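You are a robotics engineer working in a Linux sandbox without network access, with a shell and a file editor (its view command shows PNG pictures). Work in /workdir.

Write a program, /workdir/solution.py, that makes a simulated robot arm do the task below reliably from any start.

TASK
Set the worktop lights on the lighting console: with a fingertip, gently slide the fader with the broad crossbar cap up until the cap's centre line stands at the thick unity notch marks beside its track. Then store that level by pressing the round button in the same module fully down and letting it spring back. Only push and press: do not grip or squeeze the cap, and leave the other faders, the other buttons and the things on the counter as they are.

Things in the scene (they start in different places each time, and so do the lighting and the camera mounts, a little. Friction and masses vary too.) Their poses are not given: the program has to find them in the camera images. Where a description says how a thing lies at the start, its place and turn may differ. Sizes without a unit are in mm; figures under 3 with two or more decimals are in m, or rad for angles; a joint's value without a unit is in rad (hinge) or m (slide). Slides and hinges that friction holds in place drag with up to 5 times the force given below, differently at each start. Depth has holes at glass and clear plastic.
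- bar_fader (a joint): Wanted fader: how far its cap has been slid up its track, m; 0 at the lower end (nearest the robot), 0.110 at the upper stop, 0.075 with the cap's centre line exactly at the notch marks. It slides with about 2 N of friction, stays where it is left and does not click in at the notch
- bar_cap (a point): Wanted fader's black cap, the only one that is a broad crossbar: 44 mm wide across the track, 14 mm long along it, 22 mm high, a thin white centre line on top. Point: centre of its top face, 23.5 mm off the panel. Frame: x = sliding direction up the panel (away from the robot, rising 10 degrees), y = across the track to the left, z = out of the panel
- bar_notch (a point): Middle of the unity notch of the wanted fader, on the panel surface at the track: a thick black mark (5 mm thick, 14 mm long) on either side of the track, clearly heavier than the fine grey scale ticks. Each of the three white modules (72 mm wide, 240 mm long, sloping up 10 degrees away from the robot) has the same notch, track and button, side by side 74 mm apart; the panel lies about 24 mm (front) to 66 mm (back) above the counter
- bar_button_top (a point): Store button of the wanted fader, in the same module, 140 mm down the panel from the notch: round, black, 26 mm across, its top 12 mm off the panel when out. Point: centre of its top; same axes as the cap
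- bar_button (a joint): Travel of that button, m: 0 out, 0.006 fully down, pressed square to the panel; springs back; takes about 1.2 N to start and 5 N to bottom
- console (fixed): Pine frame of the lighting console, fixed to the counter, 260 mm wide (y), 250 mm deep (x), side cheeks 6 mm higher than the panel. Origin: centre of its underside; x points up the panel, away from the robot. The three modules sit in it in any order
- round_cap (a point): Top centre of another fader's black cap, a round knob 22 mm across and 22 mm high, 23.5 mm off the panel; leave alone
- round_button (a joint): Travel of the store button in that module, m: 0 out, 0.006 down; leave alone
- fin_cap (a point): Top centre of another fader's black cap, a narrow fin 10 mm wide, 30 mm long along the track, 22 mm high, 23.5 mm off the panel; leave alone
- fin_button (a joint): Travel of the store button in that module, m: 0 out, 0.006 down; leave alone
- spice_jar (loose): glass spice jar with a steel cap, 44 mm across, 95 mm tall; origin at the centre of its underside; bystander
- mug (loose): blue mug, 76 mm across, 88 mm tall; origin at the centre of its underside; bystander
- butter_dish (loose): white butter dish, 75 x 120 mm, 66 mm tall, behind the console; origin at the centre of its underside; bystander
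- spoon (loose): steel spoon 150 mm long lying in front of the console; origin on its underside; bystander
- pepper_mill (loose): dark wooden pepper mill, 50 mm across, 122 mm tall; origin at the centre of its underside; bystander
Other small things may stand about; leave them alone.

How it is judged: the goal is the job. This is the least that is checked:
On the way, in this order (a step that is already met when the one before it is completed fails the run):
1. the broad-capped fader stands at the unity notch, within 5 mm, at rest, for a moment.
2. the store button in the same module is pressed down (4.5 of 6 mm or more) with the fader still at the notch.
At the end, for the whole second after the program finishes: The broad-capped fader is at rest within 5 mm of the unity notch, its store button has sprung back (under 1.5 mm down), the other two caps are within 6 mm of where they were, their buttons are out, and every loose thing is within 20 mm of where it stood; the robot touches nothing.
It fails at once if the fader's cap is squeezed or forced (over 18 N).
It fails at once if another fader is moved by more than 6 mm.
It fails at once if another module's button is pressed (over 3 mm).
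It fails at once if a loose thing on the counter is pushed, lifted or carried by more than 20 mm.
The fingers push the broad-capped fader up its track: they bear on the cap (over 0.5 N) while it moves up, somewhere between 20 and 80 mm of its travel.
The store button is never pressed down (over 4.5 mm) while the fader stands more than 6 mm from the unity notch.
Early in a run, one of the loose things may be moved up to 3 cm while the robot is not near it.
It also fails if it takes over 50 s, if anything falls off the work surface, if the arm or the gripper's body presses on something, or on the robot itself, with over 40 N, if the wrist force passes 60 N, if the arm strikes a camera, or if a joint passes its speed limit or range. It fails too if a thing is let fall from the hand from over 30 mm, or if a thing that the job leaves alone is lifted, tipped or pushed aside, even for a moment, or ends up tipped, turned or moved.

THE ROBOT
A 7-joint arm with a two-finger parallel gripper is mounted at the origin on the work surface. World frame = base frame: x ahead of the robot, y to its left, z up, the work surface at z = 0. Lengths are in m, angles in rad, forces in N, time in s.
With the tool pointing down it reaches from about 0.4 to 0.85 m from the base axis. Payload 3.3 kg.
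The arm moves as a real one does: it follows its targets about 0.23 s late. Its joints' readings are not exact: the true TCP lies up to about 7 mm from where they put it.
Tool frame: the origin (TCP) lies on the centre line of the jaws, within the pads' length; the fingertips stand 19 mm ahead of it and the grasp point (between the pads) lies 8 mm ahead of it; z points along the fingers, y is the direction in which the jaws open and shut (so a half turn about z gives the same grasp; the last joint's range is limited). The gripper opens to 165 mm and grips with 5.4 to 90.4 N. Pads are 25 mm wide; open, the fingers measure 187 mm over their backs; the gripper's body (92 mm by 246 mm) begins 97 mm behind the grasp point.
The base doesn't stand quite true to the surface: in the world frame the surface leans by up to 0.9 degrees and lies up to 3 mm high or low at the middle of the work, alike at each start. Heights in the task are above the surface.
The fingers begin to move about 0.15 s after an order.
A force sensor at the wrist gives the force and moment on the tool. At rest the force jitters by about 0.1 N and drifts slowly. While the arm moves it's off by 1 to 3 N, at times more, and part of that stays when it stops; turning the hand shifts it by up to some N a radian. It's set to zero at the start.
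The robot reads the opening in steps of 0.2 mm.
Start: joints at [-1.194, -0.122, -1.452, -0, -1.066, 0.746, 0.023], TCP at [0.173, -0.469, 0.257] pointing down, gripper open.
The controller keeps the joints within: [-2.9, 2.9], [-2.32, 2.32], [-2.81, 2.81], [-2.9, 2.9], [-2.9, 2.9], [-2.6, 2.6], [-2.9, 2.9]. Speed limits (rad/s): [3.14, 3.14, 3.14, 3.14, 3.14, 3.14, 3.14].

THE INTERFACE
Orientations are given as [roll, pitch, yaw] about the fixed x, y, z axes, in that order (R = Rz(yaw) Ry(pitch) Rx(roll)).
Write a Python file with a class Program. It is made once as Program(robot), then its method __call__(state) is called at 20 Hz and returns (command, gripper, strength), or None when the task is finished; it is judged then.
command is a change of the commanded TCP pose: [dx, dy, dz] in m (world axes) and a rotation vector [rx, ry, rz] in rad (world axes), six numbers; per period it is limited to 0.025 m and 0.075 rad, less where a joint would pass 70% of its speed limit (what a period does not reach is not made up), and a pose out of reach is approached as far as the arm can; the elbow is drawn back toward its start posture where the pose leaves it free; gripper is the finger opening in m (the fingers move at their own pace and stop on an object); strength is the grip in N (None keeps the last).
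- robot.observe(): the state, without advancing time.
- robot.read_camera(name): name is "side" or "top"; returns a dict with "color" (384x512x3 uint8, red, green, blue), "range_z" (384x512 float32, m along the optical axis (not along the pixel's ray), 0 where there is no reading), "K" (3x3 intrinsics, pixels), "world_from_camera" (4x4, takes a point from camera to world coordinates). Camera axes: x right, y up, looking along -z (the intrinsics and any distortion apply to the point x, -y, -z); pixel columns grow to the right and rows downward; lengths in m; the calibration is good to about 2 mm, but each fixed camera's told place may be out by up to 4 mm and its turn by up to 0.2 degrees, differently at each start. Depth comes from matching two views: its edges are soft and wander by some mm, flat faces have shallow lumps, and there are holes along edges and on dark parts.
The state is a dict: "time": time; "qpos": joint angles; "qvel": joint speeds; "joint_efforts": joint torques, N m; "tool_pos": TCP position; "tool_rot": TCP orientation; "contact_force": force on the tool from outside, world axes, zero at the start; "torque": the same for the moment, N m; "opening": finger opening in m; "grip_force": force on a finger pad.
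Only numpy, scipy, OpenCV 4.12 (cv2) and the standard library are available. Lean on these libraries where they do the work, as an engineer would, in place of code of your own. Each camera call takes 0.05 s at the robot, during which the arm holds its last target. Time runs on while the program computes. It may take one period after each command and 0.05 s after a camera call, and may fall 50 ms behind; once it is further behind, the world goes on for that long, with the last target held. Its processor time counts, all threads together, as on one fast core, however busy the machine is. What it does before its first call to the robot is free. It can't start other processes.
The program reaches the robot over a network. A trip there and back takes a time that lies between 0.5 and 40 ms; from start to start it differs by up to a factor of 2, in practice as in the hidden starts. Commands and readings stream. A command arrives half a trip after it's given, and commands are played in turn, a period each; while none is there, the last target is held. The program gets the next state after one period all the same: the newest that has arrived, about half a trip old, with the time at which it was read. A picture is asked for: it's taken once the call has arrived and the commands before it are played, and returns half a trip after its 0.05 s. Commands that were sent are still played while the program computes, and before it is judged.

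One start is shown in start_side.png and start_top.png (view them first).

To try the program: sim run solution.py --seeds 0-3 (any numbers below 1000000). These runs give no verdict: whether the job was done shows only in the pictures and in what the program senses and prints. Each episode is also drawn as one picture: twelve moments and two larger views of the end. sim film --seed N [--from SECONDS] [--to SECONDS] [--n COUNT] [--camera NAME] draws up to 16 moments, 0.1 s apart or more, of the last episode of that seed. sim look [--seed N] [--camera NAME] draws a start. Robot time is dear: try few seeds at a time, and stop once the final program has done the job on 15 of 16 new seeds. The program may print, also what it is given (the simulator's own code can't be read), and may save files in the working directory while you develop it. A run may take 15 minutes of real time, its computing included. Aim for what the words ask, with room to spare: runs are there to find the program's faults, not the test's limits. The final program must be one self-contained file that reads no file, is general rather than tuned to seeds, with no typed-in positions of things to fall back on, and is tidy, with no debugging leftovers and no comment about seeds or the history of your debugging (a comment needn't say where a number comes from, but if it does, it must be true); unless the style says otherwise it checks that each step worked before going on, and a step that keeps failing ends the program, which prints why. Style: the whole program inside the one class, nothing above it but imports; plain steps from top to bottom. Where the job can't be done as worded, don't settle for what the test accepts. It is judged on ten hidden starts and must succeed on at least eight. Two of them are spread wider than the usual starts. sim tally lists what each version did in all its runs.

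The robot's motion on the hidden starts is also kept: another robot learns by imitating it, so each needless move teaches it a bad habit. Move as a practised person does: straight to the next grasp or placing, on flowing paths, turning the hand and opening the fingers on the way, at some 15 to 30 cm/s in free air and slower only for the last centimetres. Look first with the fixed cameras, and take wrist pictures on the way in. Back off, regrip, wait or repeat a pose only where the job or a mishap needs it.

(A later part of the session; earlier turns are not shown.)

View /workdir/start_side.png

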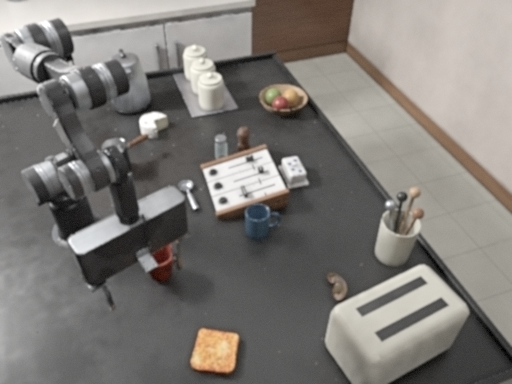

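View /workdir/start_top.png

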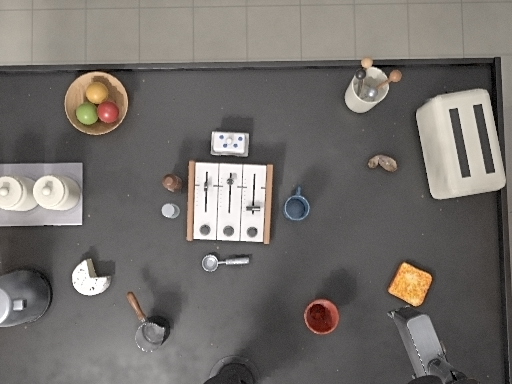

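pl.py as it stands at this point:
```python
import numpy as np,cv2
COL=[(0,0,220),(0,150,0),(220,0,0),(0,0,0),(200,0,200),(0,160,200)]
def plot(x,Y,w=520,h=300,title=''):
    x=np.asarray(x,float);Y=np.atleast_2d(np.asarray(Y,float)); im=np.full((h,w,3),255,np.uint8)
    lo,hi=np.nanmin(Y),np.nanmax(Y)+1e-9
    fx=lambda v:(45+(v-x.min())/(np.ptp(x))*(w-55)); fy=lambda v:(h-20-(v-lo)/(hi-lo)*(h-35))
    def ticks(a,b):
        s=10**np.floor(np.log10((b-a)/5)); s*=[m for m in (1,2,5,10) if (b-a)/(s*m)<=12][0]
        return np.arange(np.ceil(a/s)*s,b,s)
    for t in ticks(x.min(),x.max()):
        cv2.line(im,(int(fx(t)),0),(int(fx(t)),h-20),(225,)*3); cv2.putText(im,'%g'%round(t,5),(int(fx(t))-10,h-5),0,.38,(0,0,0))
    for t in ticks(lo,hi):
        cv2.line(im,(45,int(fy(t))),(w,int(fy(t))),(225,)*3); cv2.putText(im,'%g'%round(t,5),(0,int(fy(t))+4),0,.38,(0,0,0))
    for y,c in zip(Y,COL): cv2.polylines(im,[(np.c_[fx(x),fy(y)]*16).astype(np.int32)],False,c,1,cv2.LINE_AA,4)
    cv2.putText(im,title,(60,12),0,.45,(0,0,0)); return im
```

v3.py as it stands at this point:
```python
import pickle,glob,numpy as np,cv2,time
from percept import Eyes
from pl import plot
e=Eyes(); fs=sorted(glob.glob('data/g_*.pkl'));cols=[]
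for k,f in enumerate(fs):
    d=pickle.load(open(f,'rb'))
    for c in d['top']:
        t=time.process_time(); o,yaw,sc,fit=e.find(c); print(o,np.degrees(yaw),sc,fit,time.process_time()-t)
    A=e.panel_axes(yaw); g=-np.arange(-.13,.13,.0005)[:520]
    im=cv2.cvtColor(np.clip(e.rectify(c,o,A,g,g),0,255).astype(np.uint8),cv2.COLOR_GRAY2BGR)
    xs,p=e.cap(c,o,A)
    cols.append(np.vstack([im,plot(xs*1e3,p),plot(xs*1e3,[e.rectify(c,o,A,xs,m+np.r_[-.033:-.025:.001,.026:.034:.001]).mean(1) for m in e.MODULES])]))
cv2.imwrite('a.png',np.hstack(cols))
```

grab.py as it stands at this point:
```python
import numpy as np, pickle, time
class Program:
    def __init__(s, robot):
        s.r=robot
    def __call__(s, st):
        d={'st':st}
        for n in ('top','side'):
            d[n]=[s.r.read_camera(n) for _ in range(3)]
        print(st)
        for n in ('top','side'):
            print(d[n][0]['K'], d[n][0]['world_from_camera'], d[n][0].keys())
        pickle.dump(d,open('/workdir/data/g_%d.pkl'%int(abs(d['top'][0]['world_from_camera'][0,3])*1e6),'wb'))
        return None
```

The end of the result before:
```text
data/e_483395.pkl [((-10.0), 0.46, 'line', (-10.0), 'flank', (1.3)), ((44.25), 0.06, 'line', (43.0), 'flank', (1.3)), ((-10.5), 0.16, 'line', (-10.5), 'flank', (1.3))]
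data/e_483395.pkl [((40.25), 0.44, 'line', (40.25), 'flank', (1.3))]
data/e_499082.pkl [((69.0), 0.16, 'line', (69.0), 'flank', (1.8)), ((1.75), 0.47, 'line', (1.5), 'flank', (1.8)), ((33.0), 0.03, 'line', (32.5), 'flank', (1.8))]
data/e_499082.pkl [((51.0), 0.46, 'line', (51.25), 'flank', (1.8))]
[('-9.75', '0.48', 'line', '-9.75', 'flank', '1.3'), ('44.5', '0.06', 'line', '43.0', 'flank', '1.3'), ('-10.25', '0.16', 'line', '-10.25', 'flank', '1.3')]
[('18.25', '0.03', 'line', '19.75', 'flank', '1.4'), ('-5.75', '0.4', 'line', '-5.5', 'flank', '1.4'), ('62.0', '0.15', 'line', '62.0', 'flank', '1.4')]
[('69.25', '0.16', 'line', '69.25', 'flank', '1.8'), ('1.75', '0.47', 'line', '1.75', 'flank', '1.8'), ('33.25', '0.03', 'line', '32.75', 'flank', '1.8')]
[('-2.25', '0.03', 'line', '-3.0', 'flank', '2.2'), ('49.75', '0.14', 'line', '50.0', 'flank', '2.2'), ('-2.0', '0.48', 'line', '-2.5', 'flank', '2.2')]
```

```bash
cd /workdir; cat > solution.py <<'E'
import cv2
import numpy as np
from scipy.interpolate import BSpline
from scipy.ndimage import gaussian_filter1d
from scipy.spatial.transform import Rotation


class Program:
    """Slides the crossbar fader to its unity notch with shut fingers, then presses its button.

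    The top camera tells how far the cap has to go, and that distance is counted from where the
    fingertip feels the cap, so the placing errors of camera and arm drop out.
    Panel frame: origin mid-panel, x up the tracks, y to the left, z out of the panel.
    """

    # The console, in the panel frame.
    SLOPE = np.radians(10)
    PANEL_HEIGHT = 0.045
    LANES = (0.074, 0.0, -0.074)
    NOTCH_X = 0.050
    BUTTON_X = NOTCH_X - 0.140
    CAP_TOP = 0.0235
    CAP_HALF_LENGTH = 0.007

    # The robot.
    PERIOD = 0.05
    LAG_PERIODS = 5
    TIP_AHEAD = 0.019
    TIP_HALF_WIDTH = 0.0125
    GRIP = 20.0

    # The moves.
    PUSH_Z = 0.012
    HOVER_Z = 0.021
    RUN_UP = 0.015
    TOLERANCE = 0.0025
    CAP_FORCE_LIMIT = 14.5
    BUTTON_DOWN_FORCE = 7.5
    COLLISION_FORCE = 30.0

    def __init__(self, robot):
        self.robot = robot
        self.state = None
        self.origin, self.axes = np.zeros(3), np.eye(3)
        self.lane = 0.0
        self.aim = self.aim_rotation = None     # commanded fingertip position and hand rotation
        self.aims, self.tips, self.forces = [], [], []      # one entry a period, panel frame
        self.steps = self.run()

    def __call__(self, state):
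        self.state = state
        command = next(self.steps, None)
        return None if command is None else (command, 0.0, self.GRIP)

    # ------------------------------------------------------------------ the job

    def run(self):
        try:
            yield from self.set_and_store()
        except RuntimeError as reason:
            print(f"Stopped: {reason}.")
            if self.aims:
                yield from self.glide([self.aim + [0, 0, 0.05]], guarded=False)

    def set_and_store(self):
        # 1. Find the console and the crossbar cap.
        top = self.robot.read_camera("top")
        self.find_console(top, self.robot.read_camera("side"))
        cap_x = self.find_crossbar(top)
        self.aim_rotation = Rotation.from_euler("xyz", self.state["tool_rot"])
        self.aim = self.tip()

        # 2. Slide the cap to the notch, and check it from above once the hand is over the button.
        push_z, shift = self.PUSH_Z, 0.0
        for _ in range(4):
            way = 1.0 if cap_x < self.NOTCH_X else -1.0
            touch_x = cap_x - way * (self.CAP_HALF_LENGTH + self.TIP_HALF_WIDTH)
            yield from self.reach_beside_cap(touch_x + shift - way * self.RUN_UP, push_z)
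            felt_x = yield from self.slide_cap(touch_x + shift, way, abs(self.NOTCH_X - cap_x))
            if felt_x is None:
                print("The fingertip did not feel the cap.")
                push_z = max(push_z - 0.004, self.PUSH_Z - 0.008)
            else:
                shift = felt_x - touch_x
            button_x = self.BUTTON_X + shift
            yield from self.withdraw_to_button(button_x, way)
            cap_x = yield from self.look_at_cap()
            if abs(cap_x - self.NOTCH_X) <= self.TOLERANCE:
                break
        else:
            raise RuntimeError("the cap could not be brought to the notch")

        # 3. Press the button fully down and let it spring back.
        for _ in range(3):
            stored = yield from self.press_button(button_x)
            if stored:
                break
        else:
            raise RuntimeError("the button did not go fully down and spring back")

        # 4. Check that the cap has stayed put.
        cap_x = yield from self.look_at_cap()
        if abs(cap_x - self.NOTCH_X) > 0.004:
            raise RuntimeError("the cap left the notch while the level was stored")
        print("Level stored.")

    def reach_beside_cap(self, x, z):
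        """One arc to the track beside the cap, turning the hand square to the panel on the way."""
        goal = np.array([x, self.lane, z])
        above = goal + [0, 0, np.clip(np.linalg.norm(goal - self.aim) / 3, 0.06, 0.17)]
        midway = (self.aim + above) / 2
        midway[2] = max(midway[2], above[2])
        square = Rotation.from_matrix(self.axes @ np.diag([-1.0, 1.0, -1.0]))
        yield from self.glide([midway, above, goal], end_speed=0.03, rotation=square)

    def slide_cap(self, expected_x, way, distance):
        """Feels for the cap and pushes it on by distance. Returns where it was felt, or None."""
        first = len(self.tips)
        feel_speed = np.clip(distance, 0.005, 0.03)
        felt_x, speed, height = None, feel_speed, self.aim[2]
        for _ in range(240):
            yield self.move_to([self.aim[0] + way * speed * self.PERIOD, self.lane, height])
            x, forces = self.tips[-1][0], np.array(self.forces[first:])
            load = forces[-1] - np.median(forces[:8], axis=0)
            if -way * load[0] > self.CAP_FORCE_LIMIT:
                yield from self.glide([self.aim - [way * 0.02, 0, 0]])
                raise RuntimeError("the fader is too stiff to slide gently")

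            if way * (x - expected_x) < 0.025:
                onset = self.step_onset(-way * forces[:, 0])
                felt_x = None if onset is None else self.tips[first + onset][0]
            elif felt_x is None:
                return None

            # The arm lags, so the commands it has yet to follow count as distance covered.
            pending = self.aim[0] - self.aims[-1 - self.LAG_PERIODS][0]
            if felt_x is None:
                speed = feel_speed
                continue
            left = distance - way * (x + pending - felt_x)
            if left < 0.0003:
                yield from self.hold(self.LAG_PERIODS)
                return felt_x
            speed = min(speed + 0.005, 0.05, 0.003 + 4 * left)
            # Yield to the pad's drag on the cap, so that the push stays along the track.
            height += np.clip(1e-5 * load[2], -3e-5, 3e-5)
        raise RuntimeError("the push did not come to an end")

    def withdraw_to_button(self, button_x, way):
        """Backs off the cap and arcs to just above the button, over the cap if it is in between."""
        back = self.aim[0] - way * 0.025
        arc_z = 0.035 if way > 0 else 0.070
        yield from self.glide([[back, self.lane, self.aim[2]], [back - 0.01, self.lane, arc_z],
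                               [button_x, self.lane, arc_z + 0.01],
                               [button_x, self.lane, self.HOVER_Z]], end_speed=0.03)

    def look_at_cap(self):
        """The cap's place along its track; the hand draws back only if it hides the cap."""
        for _ in range(3):
            cap_x, clarity = self.measure_cap(self.robot.read_camera("top"), self.lane)
            if clarity > 0.25:
                print(f"The cap stands {1000 * (cap_x - self.NOTCH_X):+.1f} mm from the notch.")
                return cap_x
            yield from self.glide([self.aim + [-0.03, 0, 0.04]])
            yield from self.hold(self.LAG_PERIODS)
        raise RuntimeError("the cap cannot be seen")

    def press_button(self, button_x):
        """Presses to the hard stop and lifts off. True if the spring was felt down and up again."""
        hover = np.array([button_x, self.lane, self.HOVER_Z])
        if np.linalg.norm(hover - self.aim) > 0.002:
            yield from self.glide([hover + [0, 0, 0.02], hover], end_speed=0.03)

        first, load = len(self.tips), 0.0
        while load < self.BUTTON_DOWN_FORCE and self.aim[2] > -0.010:
            speed = 0.02 if load < 1.2 else 0.007
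            yield self.move_to(self.aim - [0, 0, speed * self.PERIOD])
            free = np.median(self.forces[first:first + 7], axis=0)[2]
            load = self.forces[-1][2] - free
        turn = len(self.tips)
        for _ in range(8):
            yield self.move_to(self.aim + [0, 0, 0.025 * self.PERIOD])
        yield from self.glide([self.aim + [0, 0, 0.04]], start_speed=0.025, guarded=False)

        # The spring shows as a force that lasts through the stroke above the hard stop.
        rise = np.array(self.tips)[:, 2] - np.min(self.tips[first:], axis=0)[2]
        loads = np.array(self.forces)[:, 2] - free
        in_stroke = (rise > 0.0015) & (rise < 0.0055)
        down, up = loads[first:turn][in_stroke[first:turn]], loads[turn:][in_stroke[turn:]]
        sprung = all(len(part) and part.mean() > 0.8 for part in (down, up))
        return load >= self.BUTTON_DOWN_FORCE and sprung

    @staticmethod
    def step_onset(force):
        """Index at which a force record steps up and stays up, or None if it does not."""
        splits = np.arange(5, len(force) - 2)
        if not len(splits):
            return None
        sums, n = np.cumsum(force), len(force)
        jumps = (sums[-1] - sums[splits - 1]) / (n - splits) - sums[splits - 1] / splits
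        best = np.argmax(jumps * np.sqrt(splits * (n - splits)))
        return splits[best] if jumps[best] > 1.2 else None

    # ------------------------------------------------------------------ moving

    def tip(self):
        """The fingertip in the panel frame, as the joints read."""
        ahead = Rotation.from_euler("xyz", self.state["tool_rot"]).apply([0, 0, self.TIP_AHEAD])
        return (self.state["tool_pos"] + ahead - self.origin) @ self.axes

    def move_to(self, point, rotation=None):
        """The command that takes the fingertip's aim to point; records this period's readings."""
        point = np.array(point, float)
        rotation = self.aim_rotation if rotation is None else rotation
        ahead = [0, 0, self.TIP_AHEAD]
        swing = rotation.apply(ahead) - self.aim_rotation.apply(ahead)
        command = np.r_[self.axes @ (point - self.aim) - swing,
                        (rotation * self.aim_rotation.inv()).as_rotvec()]
        self.aim, self.aim_rotation = point, rotation
        self.aims.append(point)
        self.tips.append(self.tip())
        self.forces.append(self.state["contact_force"] @ self.axes)
        return command

    def hold(self, periods):
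        for _ in range(periods):
            yield self.move_to(self.aim)

    def glide(self, points, start_speed=0.0, end_speed=0.0, rotation=None, guarded=True):
        """Follows the spline that has the present aim and points as its control points."""
        controls = np.vstack([self.aim, points])
        degree = min(3, len(points))
        knots = np.r_[[0] * degree, np.linspace(0, 1, len(controls) - degree + 1), [1] * degree]
        path = BSpline(knots, controls, degree)(np.linspace(0, 1, 400))
        along = np.r_[0, np.cumsum(np.linalg.norm(np.diff(path, axis=0), axis=1))]
        speeds = np.minimum(np.sqrt(start_speed ** 2 + 2 * 0.6 * along),
                            np.sqrt(end_speed ** 2 + 2 * 0.35 * (along[-1] - along))).clip(max=0.29)
        times = np.r_[0, np.cumsum(2 * np.diff(along) / (speeds[1:] + speeds[:-1]))]

        initial = self.aim_rotation
        turn = np.zeros(3) if rotation is None else (rotation * initial.inv()).as_rotvec()
        for share in np.linspace(0, 1, int(np.ceil(times[-1] / self.PERIOD)) + 1)[1:]:
            if guarded and np.linalg.norm(self.state["contact_force"]) > self.COLLISION_FORCE:
                raise RuntimeError("the hand ran into something")
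            point = [np.interp(share * times[-1], times, column) for column in path.T]
            turned = min(1.0, share / 0.85)
            turned = turned ** 2 * (3 - 2 * turned)
            yield self.move_to(point, Rotation.from_rotvec(turned * turn) * initial)

    # ------------------------------------------------------------------ seeing

    def find_console(self, top, side):
        """Sets the panel frame by matching a drawing of the console to the top picture."""
        # Roughly: a plan view of the counter against the drawing at every turn.
        step, half = 0.004, 32
        xs, ys = np.arange(0.15, 1.05, step), np.arange(-0.65, 0.65, step)
        plan = cv2.GaussianBlur(self.rectify(top, xs, ys, self.PANEL_HEIGHT), None, 1)
        x, y = np.mgrid[-half:half + 1, -half:half + 1] * step
        matches = []
        for yaw in np.radians(np.arange(-72, 73, 4)):
            c, s = np.cos(yaw), np.sin(yaw)
            drawing = cv2.GaussianBlur(self.draw_console(c * x + s * y, c * y - s * x), None, 1)
            scores = cv2.matchTemplate(plan, drawing, cv2.TM_CCOEFF_NORMED)
            _, score, _, (column, row) = cv2.minMaxLoc(scores)
            matches.append((score, xs[row + half], ys[column + half], yaw))
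        score, x, y, yaw = max(matches)
        if score < 0.6:
            raise RuntimeError("the console was not found")
        self.origin = np.array([x, y, self.PANEL_HEIGHT])
        self.axes = Rotation.from_euler("ZY", [yaw, -self.SLOPE]).as_matrix()

        # Finely: the height from both cameras' depth, the rest by alignment in the panel's plane.
        grid = (np.arange(256) - 127.5) * 0.001
        drawing = self.draw_console(*np.meshgrid(grid, grid, indexing="ij"))
        drawing = cv2.GaussianBlur(drawing, None, 1.5)
        criteria = (cv2.TERM_CRITERIA_COUNT | cv2.TERM_CRITERIA_EPS, 25, 1e-4)
        for _ in range(2):
            self.origin[2] += np.mean([self.panel_rise(view) for view in (top, side)])
            try:
                _, warp = cv2.findTransformECC(drawing, self.rectify(top, grid, grid, 0.0),
                                               np.eye(2, 3, dtype=np.float32),
                                               cv2.MOTION_EUCLIDEAN, criteria, None, 5)
            except cv2.error:
                raise RuntimeError("the panel does not match its drawing") from None
            dy, dx = (warp @ [127.5, 127.5, 1] - 127.5) * 0.001
            self.origin += self.axes @ [dx, dy, 0]
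            yaw -= np.arctan2(warp[1, 0], warp[0, 0])
            self.axes = Rotation.from_euler("ZY", [yaw, -self.SLOPE]).as_matrix()

    def draw_console(self, x, y):
        """Brightness of the console without its caps at the panel coordinates x, y."""
        off_track = np.abs(y[..., None] - self.LANES).min(axis=-1)
        on_panel = (abs(x) < 0.120) & (abs(y) < 0.110)
        cheeks = (abs(x) < 0.125) & (abs(y) >= 0.110) & (abs(y) < 0.130)
        seams = abs(abs(y) - 0.037) < 0.001
        tracks = (abs(x - 0.030) < 0.064) & (off_track < 0.0025)
        notches = (abs(x - self.NOTCH_X) < 0.0025) & (abs(off_track - 0.029) < 0.007)
        buttons = np.hypot(x - self.BUTTON_X, off_track) < 0.0165
        return np.select([cheeks, tracks, ~on_panel | seams | notches | buttons],
                         [0.55, 0.1, 0.3], 1.0).astype(np.float32)

    def panel_rise(self, view):
        """How far a camera's depth puts the panel above the present panel frame."""
        grid = np.arange(-0.1, 0.1, 0.004)
        pixels, expected = self.project(view, grid, grid, 0.0)
        depth = cv2.remap(view["range_z"], pixels, None, cv2.INTER_NEAREST)
        rise = self.camera_place(view)[2] * (1 - depth / expected)
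        rise = rise[abs(rise) < 0.025]
        return np.median(rise) if len(rise) > 200 else 0.0

    def find_crossbar(self, top):
        """Sets the lane of the one broad cap and returns the cap's place along its track."""
        found = sorted((*self.measure_cap(top, lane)[::-1], lane) for lane in self.LANES)
        clarity, cap_x, self.lane = found[-1]
        if clarity < 0.25 or clarity < 1.5 * found[-2][0]:
            raise RuntimeError("no cap stands out as the broad crossbar")
        return cap_x

    def measure_cap(self, view, lane):
        """Place and contrast of the best dark bar with a white centre line across a lane."""
        step, half = 0.00025, 56
        xs = np.arange(-0.050, 0.110, step)
        wing = np.arange(0.009, 0.020, 0.001)
        profile = self.rectify(view, xs, lane + np.r_[-wing, wing], self.CAP_TOP).mean(axis=1)

        # The cap's flank shows on the side toward the camera and widens the dark bar there.
        camera = self.camera_place(view)
        flank = self.CAP_TOP * camera[0] / camera[2]
        u = np.arange(-half, half + 1) * step
        dark = (abs(u - flank / 2) < self.CAP_HALF_LENGTH + abs(flank) / 2) & (abs(u) > 0.0012)
        pattern = gaussian_filter1d(1.0 - dark, 5)
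        pattern -= pattern.mean()
        contrast = np.correlate(profile / np.median(profile), pattern) / (pattern @ pattern)
        return xs[contrast.argmax() + half], contrast.max()

    def camera_place(self, view):
        return (view["world_from_camera"][:3, 3] - self.origin) @ self.axes

    def project(self, view, xs, ys, z):
        """Pixels and depths of the panel-frame grid xs by ys at the height z."""
        x, y = np.meshgrid(xs, ys, indexing="ij")
        rays = np.dstack([x, y, np.full_like(x, z)]) - self.camera_place(view)
        to_pixels = view["K"] @ np.diag([1, -1, -1]) @ view["world_from_camera"][:3, :3].T @ self.axes
        scaled = rays @ to_pixels.T
        return (scaled[..., :2] / scaled[..., 2:]).astype(np.float32), scaled[..., 2]

    def rectify(self, view, xs, ys, z):
        """The picture's brightness on that grid."""
        pixels, _ = self.project(view, xs, ys, z)
        return cv2.remap(view["color"].mean(axis=2, dtype=np.float32), pixels, None, cv2.INTER_CUBIC)
E
cat > mkdev.sh <<'E'
# usage: mkdev.sh out.py [extra.py]  -- solution plus a logging wrapper
sed 's/^class Program:/class Base:/' solution.py > $1
cat >> $1 <<'F'

import pickle
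class Spy:
    def __init__(s,r): s.r=r; s.pics=[]
    def read_camera(s,n):
        v=s.r.read_camera(n); s.pics.append((n,v)); return v
class Logged(Base):
    def __init__(s,robot):
        super().__init__(Spy(robot)); s.log=[]; s.marks=[]
    def __call__(s,st):
        c=super().__call__(st); s.log.append(st)
        if c is None:
            d={k:getattr(s,k) for k in ('log','origin','axes','lane','aims','tips','forces','marks')}; d['pics']=s.robot.pics
            n='r_%d'%int(d['pics'][0][1]['world_from_camera'][0,3]*1e6); print(n,s.origin.round(4),'yaw',np.degrees(np.arctan2(s.axes[1,0],s.axes[0,0])).round(1),s.lane)
            pickle.dump(d,open('/workdir/data/%s.pkl'%n,'wb'))
        return c
    def slide_cap(s,e,w,dist):
        a=len(s.tips); f=yield from super().slide_cap(e,w,dist); s.marks.append(('slide',a,len(s.tips),e,f,dist))
        F=np.array(s.forces[a:]); F-=np.median(F[:8],0)
        print('slide dist %.1f felt-expected %s  Fx %.1f  |F|max %.1f'%(dist*1e3,None if f is None else round((f-e)*1e3,1),np.median(F[-15:,0]),np.linalg.norm(F,axis=1).max())); return f
    def press_button(s,x):
        a=len(s.tips); ok=yield from super().press_button(x); s.marks.append(('press',a,len(s.tips)))
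        print('press',ok,'height error %.1f'%(np.min(s.tips[a:],0)[2]*1e3-6),'peak %.1f'%np.max(s.forces[a:],0)[2]); return ok
class Program(Logged): pass
F
[ -n "$2" ] && cat $2 >> $1; true
E
cat > t1.py <<'E'
import pickle,glob,numpy as np,time
from solution import Program
for f in sorted(glob.glob('data/g_*.pkl')):
    d=pickle.load(open(f,'rb')); p=Program(None); t=time.process_time()
    p.find_console(d['top'][0],d['side'][0]); print(p.origin,p.find_crossbar(d['top'][0]),p.lane,[round(p.measure_cap(d['top'][0],l)[1],2) for l in p.LANES],time.process_time()-t)
E
python3 t1.py && sh mkdev.sh dev.py && sim run dev.py --seeds 0-3
```

```text
[0.51560811 0.21952058 0.05291953] -0.009499999999999967 0.074 [np.float64(0.49), np.float64(0.05), np.float64(0.12)] 0.11466943500000004
[ 0.64036645 -0.06449687  0.04952102] -0.005499999999999963 0.0 [np.float64(0.02), np.float64(0.41), np.float64(0.08)] 0.10976335200000009
[ 0.61723834 -0.10330417  0.04820793] 0.0020000000000000434 0.0 [np.float64(0.09), np.float64(0.47), np.float64(0.04)] 0.11468886399999989
[ 0.5903496  -0.00689844  0.0489408 ] -0.00174999999999996 -0.074 [np.float64(0.03), np.float64(0.08), np.float64(0.48)] 0.1122030329999999
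seed 0: ran (9.76 s, 0.07 s of it while the program computed)
  peaks (forces smoothed over 0.04 s; joint_speed as a share of its limit): {'wrist_N': 16.65, 'joint_speed': 0.21}
  printed:
    slide dist 48.0 felt-expected -0.2  Fx -2.3  |F|max 3.9
    The cap stands +1.3 mm from the notch.
    press True height error 3.1 peak 16.1
    The cap stands +1.3 mm from the notch.
    Level stored.
    r_499082 [ 0.6172 -0.1033  0.0481] yaw -26.1 0.0
seed 1: ran (11.08 s, 0.07 s of it while the program computed)
  peaks (forces smoothed over 0.04 s; joint_speed as a share of its limit): {'wrist_N': 16.56, 'joint_speed': 0.3}
  printed:
    slide dist 59.5 felt-expected 5.5  Fx -5.3  |F|max 8.8
    The cap stands +1.3 mm from the notch.
    press True height error 1.4 peak 16.5
    The cap stands +1.0 mm from the notch.
    Level stored.
    r_483395 [0.5156 0.2196 0.0524] yaw 25.9 0.074
seed 2: ran (10.12 s, 0.07 s of it while the program computed)
  peaks (forces smoothed over 0.04 s; joint_speed as a share of its limit): {'wrist_N': 15.52, 'joint_speed': 0.2}
  printed:
    slide dist 55.5 felt-expected -0.8  Fx -7.2  |F|max 11.0
    The cap stands -0.7 mm from the notch.
    press True height error 1.9 peak 15.4
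    The cap stands -1.0 mm from the notch.
    Level stored.
    r_492956 [ 0.6404 -0.0645  0.0495] yaw -5.4 0.0
seed 3: ran (10.07 s, 0.06 s of it while the program computed)
  peaks (forces smoothed over 0.04 s; joint_speed as a share of its limit): {'wrist_N': 14.82, 'joint_speed': 0.19}
  printed:
    slide dist 51.7 felt-expected 4.0  Fx -5.5  |F|max 9.2
    The cap stands +1.0 mm from the notch.
    press True height error 1.8 peak 14.3
    The cap stands +1.0 mm from the notch.
    Level stored.
    r_507259 [ 0.5904 -0.0069  0.0489] yaw 7.5 -0.074
seed 0 drawn, picture: /workdir/pics/film_10_0.png
seed 1 drawn, picture: /workdir/pics/film_10_1.png
seed 2 drawn, picture: /workdir/pics/film_10_2.png
seed 3 drawn, picture: /workdir/pics/film_10_3.png
4 run
```

```bash
cd /workdir; cat > v6.py <<'E'
import pickle,glob,sys,numpy as np,cv2
from pl import plot
rows=[]
for f in sys.argv[1:]:
    d=pickle.load(open('data/%s.pkl'%f,'rb')); T=np.array(d['tips'])*1e3; C=np.array(d['aims'])*1e3; F=np.array(d['forces'])
    t=np.array([l['time'] for l in d['log']])[:len(T)]; t[0]=t[1]-.05
    sp=np.r_[0,np.linalg.norm(np.diff(T,axis=0),axis=1)/np.diff(t)]
    a=d['marks'][0][1]-15
    q=np.array([l['qpos'] for l in d['log']]); print(q.min(0).round(2),q.max(0).round(2))
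    rows.append(np.hstack([plot(t,F.T,650,330,'F '+f),plot(t,[sp],450,330,'speed'),plot(T[a:,0],[T[a:,2]],450,330,'x-z'),plot(t[a:],[T[a:,1]-d['lane']*1e3],350,330,'y')]))
cv2.imwrite('a.png',np.vstack(rows))
E
python3 v6.py r_499082 r_483395 r_492956 r_507259
```

View /workdir/a.png

View /workdir/pics/film_10_1.png

```text
[-1.19 -0.32 -1.87 -0.08 -1.11  0.36  0.02] [-0.03  0.12 -1.45  0.01 -0.81  0.74  0.44]
[-1.19 -0.71 -2.01 -0.03 -1.28  0.33 -0.06] [ 0.6  -0.02 -1.45  0.05 -0.86  0.74  0.15]
[-1.19 -0.33 -1.85 -0.   -1.11  0.35 -0.01] [-0.08  0.17 -1.45  0.02 -0.8   0.74  0.05]
[-1.19 -0.33 -1.9  -0.   -1.11  0.35 -0.36] [-0.14  0.09 -1.45  0.06 -0.83  0.74  0.02]
```

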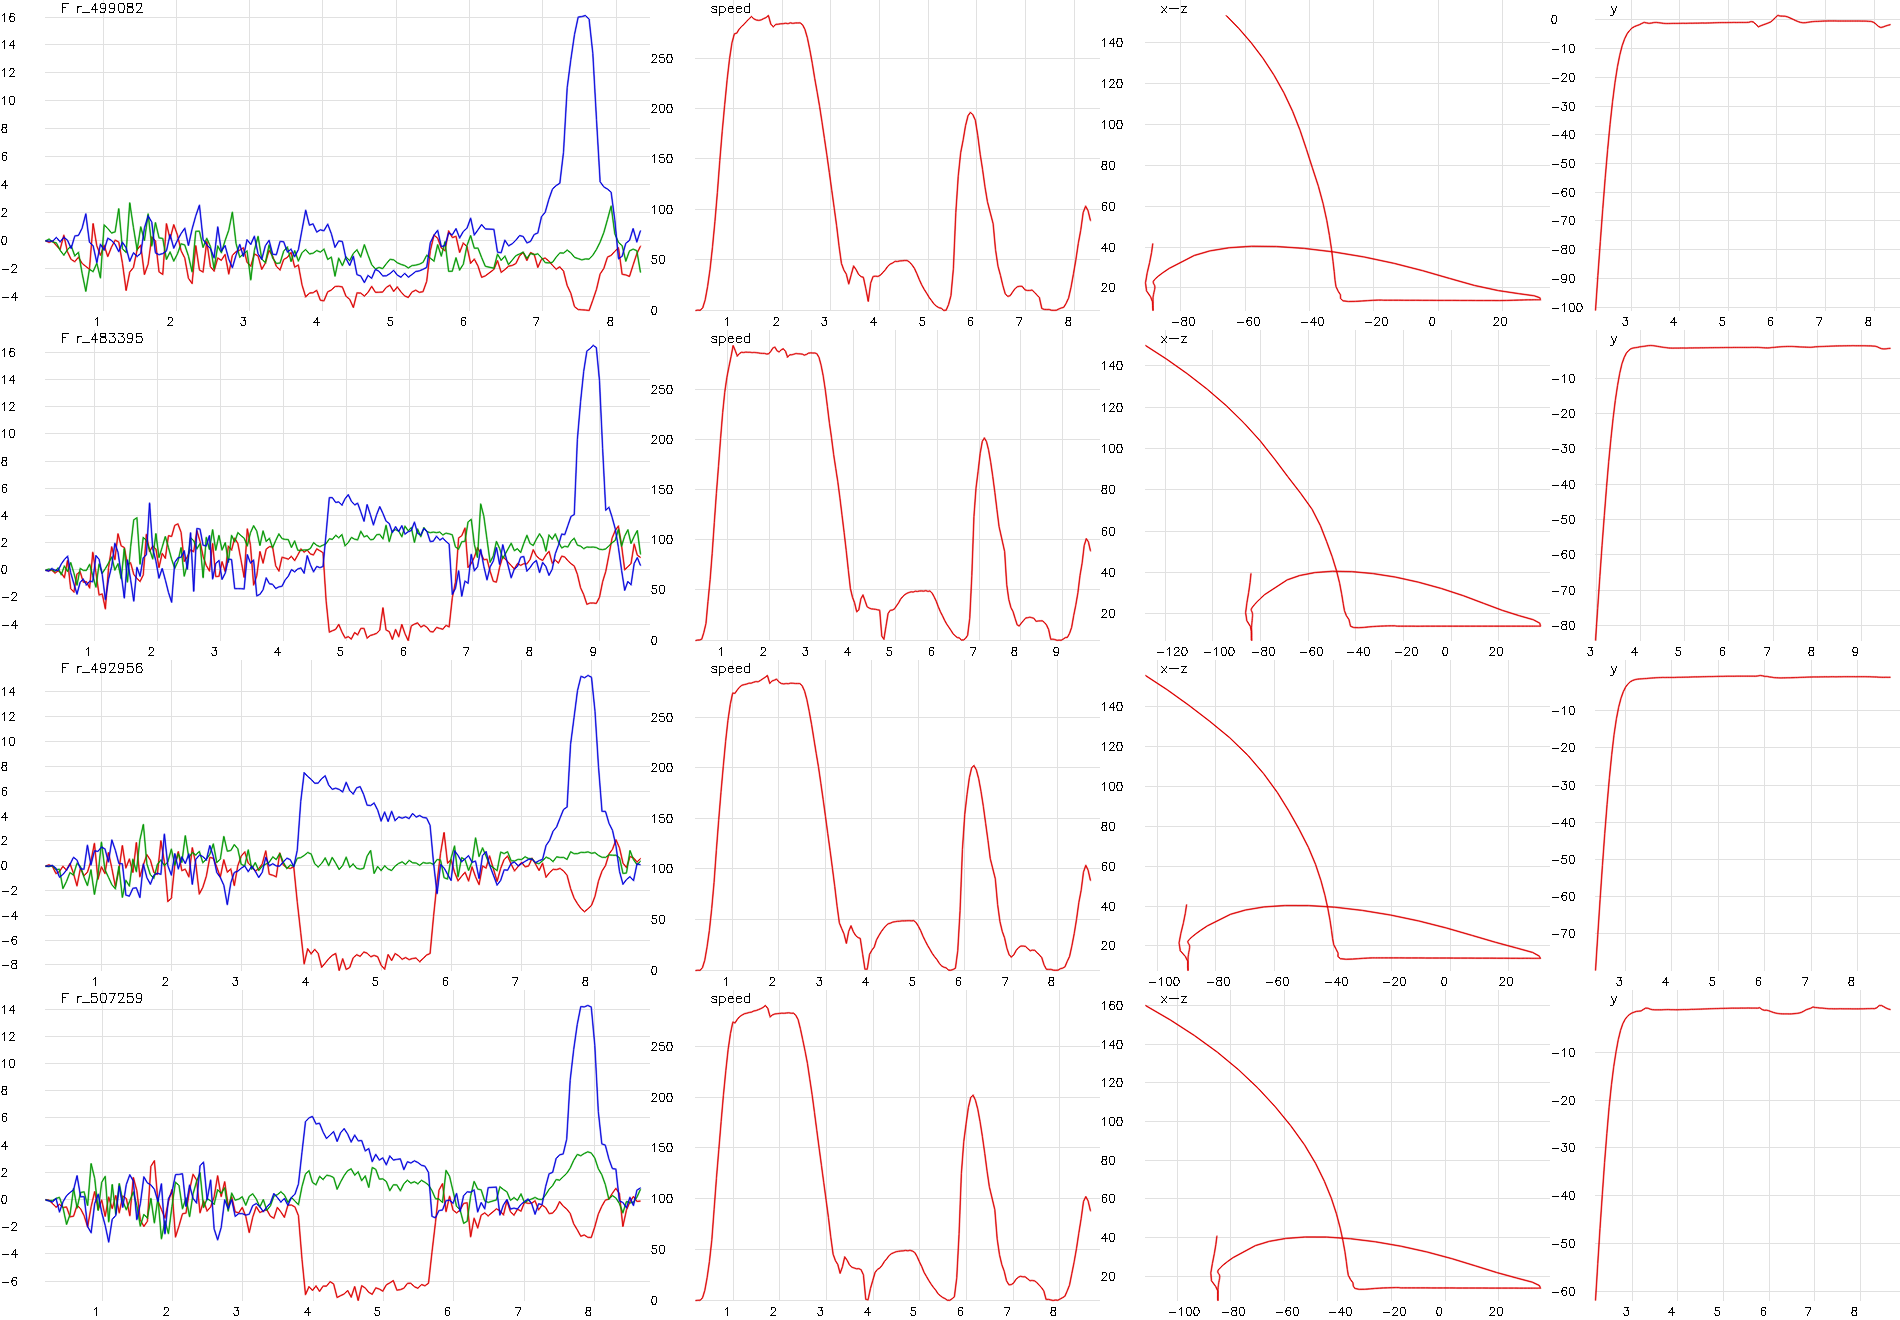

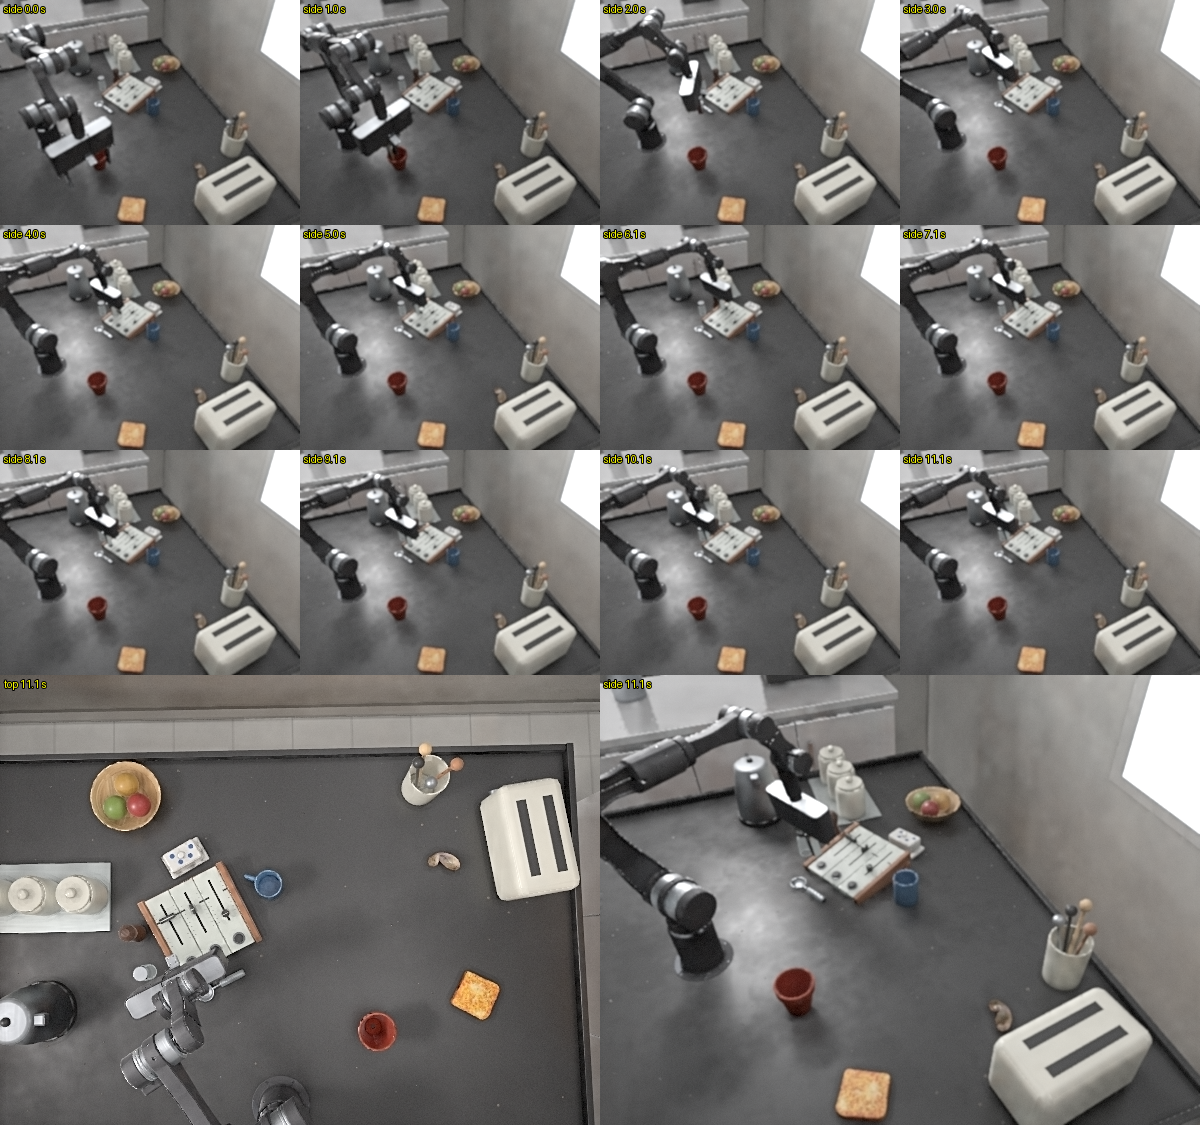

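```bash
cd /workdir; python3 - <<'E'
s=open('solution.py').read()
a=s.index("        push_z, shift = self.PUSH_Z, 0.0"); b=s.index("        else:\n            raise RuntimeError(\"the cap could not")
s=s[:a]+'''        push_z, shift = self.PUSH_Z, 0.0        # shift: the arm's x less the camera's x
        for _ in range(4):
            way = 1.0 if cap_x < self.NOTCH_X else -1.0
            standoff = way * (self.CAP_HALF_LENGTH + self.TIP_HALF_WIDTH)
            touch_x = cap_x + shift - standoff
            yield from self.reach_beside_cap(touch_x - way * self.RUN_UP, push_z)
            end_x = yield from self.slide_cap(touch_x, way, abs(self.NOTCH_X - cap_x))
            button_x = end_x + standoff + self.BUTTON_X - self.NOTCH_X
            yield from self.withdraw_to_button(button_x, way)
            seen_x = yield from self.look_at_cap()
            if abs(seen_x - self.NOTCH_X) <= self.TOLERANCE:
                break
            if abs(seen_x - cap_x) < 0.001 and abs(self.NOTCH_X - cap_x) > self.RUN_UP:
                push_z -= 0.004                 # the fingertip passed over the cap
            else:
                shift = end_x + standoff - seen_x
            cap_x = seen_x
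'''+s[b:]
a=s.index("    def slide_cap"); b=s.index("    def withdraw_to_button")
s=s[:a].rstrip('\n')+'''
        if self.state["opening"] > 0.005:
            raise RuntimeError("the fingers did not shut")
        if np.linalg.norm((self.tip() - goal)[:2]) > 0.02:
            raise RuntimeError("the arm did not reach the fader")

    def slide_cap(self, expected_x, way, distance):
        """Feels for the cap and pushes it on by distance. Returns the fingertip's x at the end."""
        first = len(self.tips)
        onset, speed, height = None, self.FEEL_SPEED, self.aim[2]
        for _ in range(160):
            yield self.move_to([self.aim[0] + way * speed * self.PERIOD, self.lane, height])
            x, forces = self.tips[-1][0], np.array(self.forces[first:])
            load = forces[-1] - np.median(forces[:8], axis=0)
            if -way * load[0] > self.CAP_FORCE_LIMIT:
                yield from self.glide([self.aim - [way * 0.02, 0, 0]])
                raise RuntimeError("the fader is too stiff to slide gently")

            # Count from where the cap is felt; until then, from where it is expected.
            if way * (x - expected_x) < 0.025:
                onset = self.step_onset(-way * forces[:, 0])
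            start_x = expected_x if onset is None else self.tips[first + onset][0]

            # The arm lags, so the commands it has yet to follow count as distance covered.
            pending = self.aim[0] - self.aims[-1 - self.LAG_PERIODS][0]
            left = distance - way * (x + pending - start_x)
            if left < 0.001 and abs(pending) < 0.0003:
                return x
            top_speed = self.FEEL_SPEED if onset is None else self.PUSH_SPEED
            speed = min(speed + 0.008, top_speed, 0.002 + 4 * left) if left > 0.0007 else 0.0

            # Yield to the pad's drag on the cap, so that the push stays along the track.
            if onset is not None:
                height += np.clip(1e-5 * load[2], -4e-5, 4e-5)
        raise RuntimeError("the push did not come to an end")

'''+s[b:]
s=s.replace("    TOLERANCE = 0.0025\n","    FEEL_SPEED = 0.03\n    PUSH_SPEED = 0.05\n    TOLERANCE = 0.0025\n")
s=s.replace("[midway, above, goal], end_speed=0.03","[midway, above, goal], end_speed=self.FEEL_SPEED")
s=s.replace("self.HOVER_Z]], end_speed=0.03)","self.HOVER_Z]], end_speed=self.FEEL_SPEED)")
s=s.replace("hover], end_speed=0.03)","hover], end_speed=self.FEEL_SPEED)")
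s=s.replace('''        found = sorted((*self.measure_cap(top, lane)[::-1], lane) for lane in self.LANES)
        clarity, cap_x, self.lane = found[-1]
        if clarity < 0.25 or clarity < 1.5 * found[-2][0]:
            raise RuntimeError("no cap stands out as the broad crossbar")
        return cap_x
''','''        places, contrasts = zip(*(self.measure_cap(top, lane) for lane in self.LANES))
        _, second, best = np.argsort(contrasts)
        if contrasts[best] < max(self.CAP_CONTRAST, 1.5 * contrasts[second]):
            raise RuntimeError("no cap stands out as the broad crossbar")
        self.lane = self.LANES[best]
        return places[best]
''')
s=s.replace("cap_x, clarity = self","cap_x, contrast = self").replace("if clarity > 0.25:","if contrast > self.CAP_CONTRAST:")
s=s.replace("    CAP_HALF_LENGTH = 0.007\n","    CAP_HALF_LENGTH = 0.007\n    CAP_CONTRAST = 0.2\n")
open('solution.py','w').write(s)
m=open('mkdev.sh').read()
m=m.replace("None if f is None else round((f-e)*1e3,1)","round((f-w*dist-e)*1e3,1)")
open('mkdev.sh','w').write(m)
E
cat > x_over.py <<'E'
class Program(Logged):
    n=0
    def slide_cap(s,e,w,d):
        s.n+=1
        return (yield from super().slide_cap(e,w,d+(0.005 if s.n==1 else 0)))
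E
sed 's/(0.005 if/(-0.004 if/' x_over.py > x_under.py
cat > x_numb.py <<'E'
class Program(Logged):
    PUSH_Z=0.027
    step_onset=staticmethod(lambda f:None)
E
sh mkdev.sh dev_over.py x_over.py; sh mkdev.sh dev_under.py x_under.py; sh mkdev.sh dev_numb.py x_numb.py
sim run dev_over.py --seeds 2; sim run dev_under.py --seeds 3; sim run dev_numb.py --seeds 1; python3 v6.py r_492956 r_507259 r_483395
```

View /workdir/a.png

```text
seed 2: ran (14.39 s, 0.07 s of it while the program computed)
  peaks (forces smoothed over 0.04 s; joint_speed as a share of its limit): {'wrist_N': 16.94, 'joint_speed': 0.22}
  printed:
    slide dist 60.5 felt-expected -1.0  Fx -7.3  |F|max 11.0
    The cap stands +5.3 mm from the notch.
    slide dist 5.3 felt-expected 1.8  Fx 6.8  |F|max 9.4
    The cap stands -1.2 mm from the notch.
    press True height error 1.9 peak 16.8
    The cap stands -1.2 mm from the notch.
    Level stored.
    r_492956 [ 0.6404 -0.0645  0.0495] yaw -5.4 0.0
seed 2 drawn, picture: /workdir/pics/film_11_2.png
1 run
seed 3: ran (13.79 s, 0.06 s of it while the program computed)
  peaks (forces smoothed over 0.04 s; joint_speed as a share of its limit): {'wrist_N': 14.8, 'joint_speed': 0.19}
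  printed:
    slide dist 47.7 felt-expected 3.8  Fx -5.6  |F|max 9.2
    The cap stands -3.7 mm from the notch.
    slide dist 3.7 felt-expected -0.2  Fx -5.4  |F|max 8.2
    The cap stands -0.7 mm from the notch.
    press True height error 1.8 peak 14.3
    The cap stands -0.7 mm from the notch.
    Level stored.
    r_507259 [ 0.5904 -0.0069  0.0489] yaw 7.5 -0.074
seed 3 drawn, picture: /workdir/pics/film_12_3.png
1 run
seed 1: ran (25.05 s, 0.07 s of it while the program computed)
  peaks (forces smoothed over 0.04 s; joint_speed as a share of its limit): {'wrist_N': 16.56, 'joint_speed': 0.3}
  printed:
    slide dist 59.5 felt-expected -0.4  Fx 0.1  |F|max 1.8
    The cap stands -59.5 mm from the notch.
    slide dist 59.5 felt-expected -0.4  Fx 0.2  |F|max 1.8
    The cap stands -59.5 mm from the notch.
    slide dist 59.5 felt-expected -0.0  Fx -5.5  |F|max 7.9
    The cap stands -5.0 mm from the notch.
    slide dist 5.0 felt-expected -0.7  Fx -5.0  |F|max 7.7
    The cap stands -0.7 mm from the notch.
    press True height error 1.4 peak 16.6
    The cap stands -1.0 mm from the notch.
    Level stored.
    r_483395 [0.5156 0.2196 0.0524] yaw 25.9 0.074
seed 1 drawn, picture: /workdir/pics/film_13_1.png
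1 run
[-1.19 -0.33 -1.84 -0.   -1.11  0.35 -0.01] [-0.08  0.29 -1.36  0.02 -0.77  0.74  0.05]
[-1.19 -0.33 -1.9  -0.   -1.11  0.35 -0.36] [-0.14  0.09 -1.45  0.06 -0.83  0.74  0.02]
[-1.19 -0.71 -2.01 -0.03 -1.28  0.33 -0.06] [ 0.6  -0.04 -1.45  0.05 -0.87  0.74  0.15]
```

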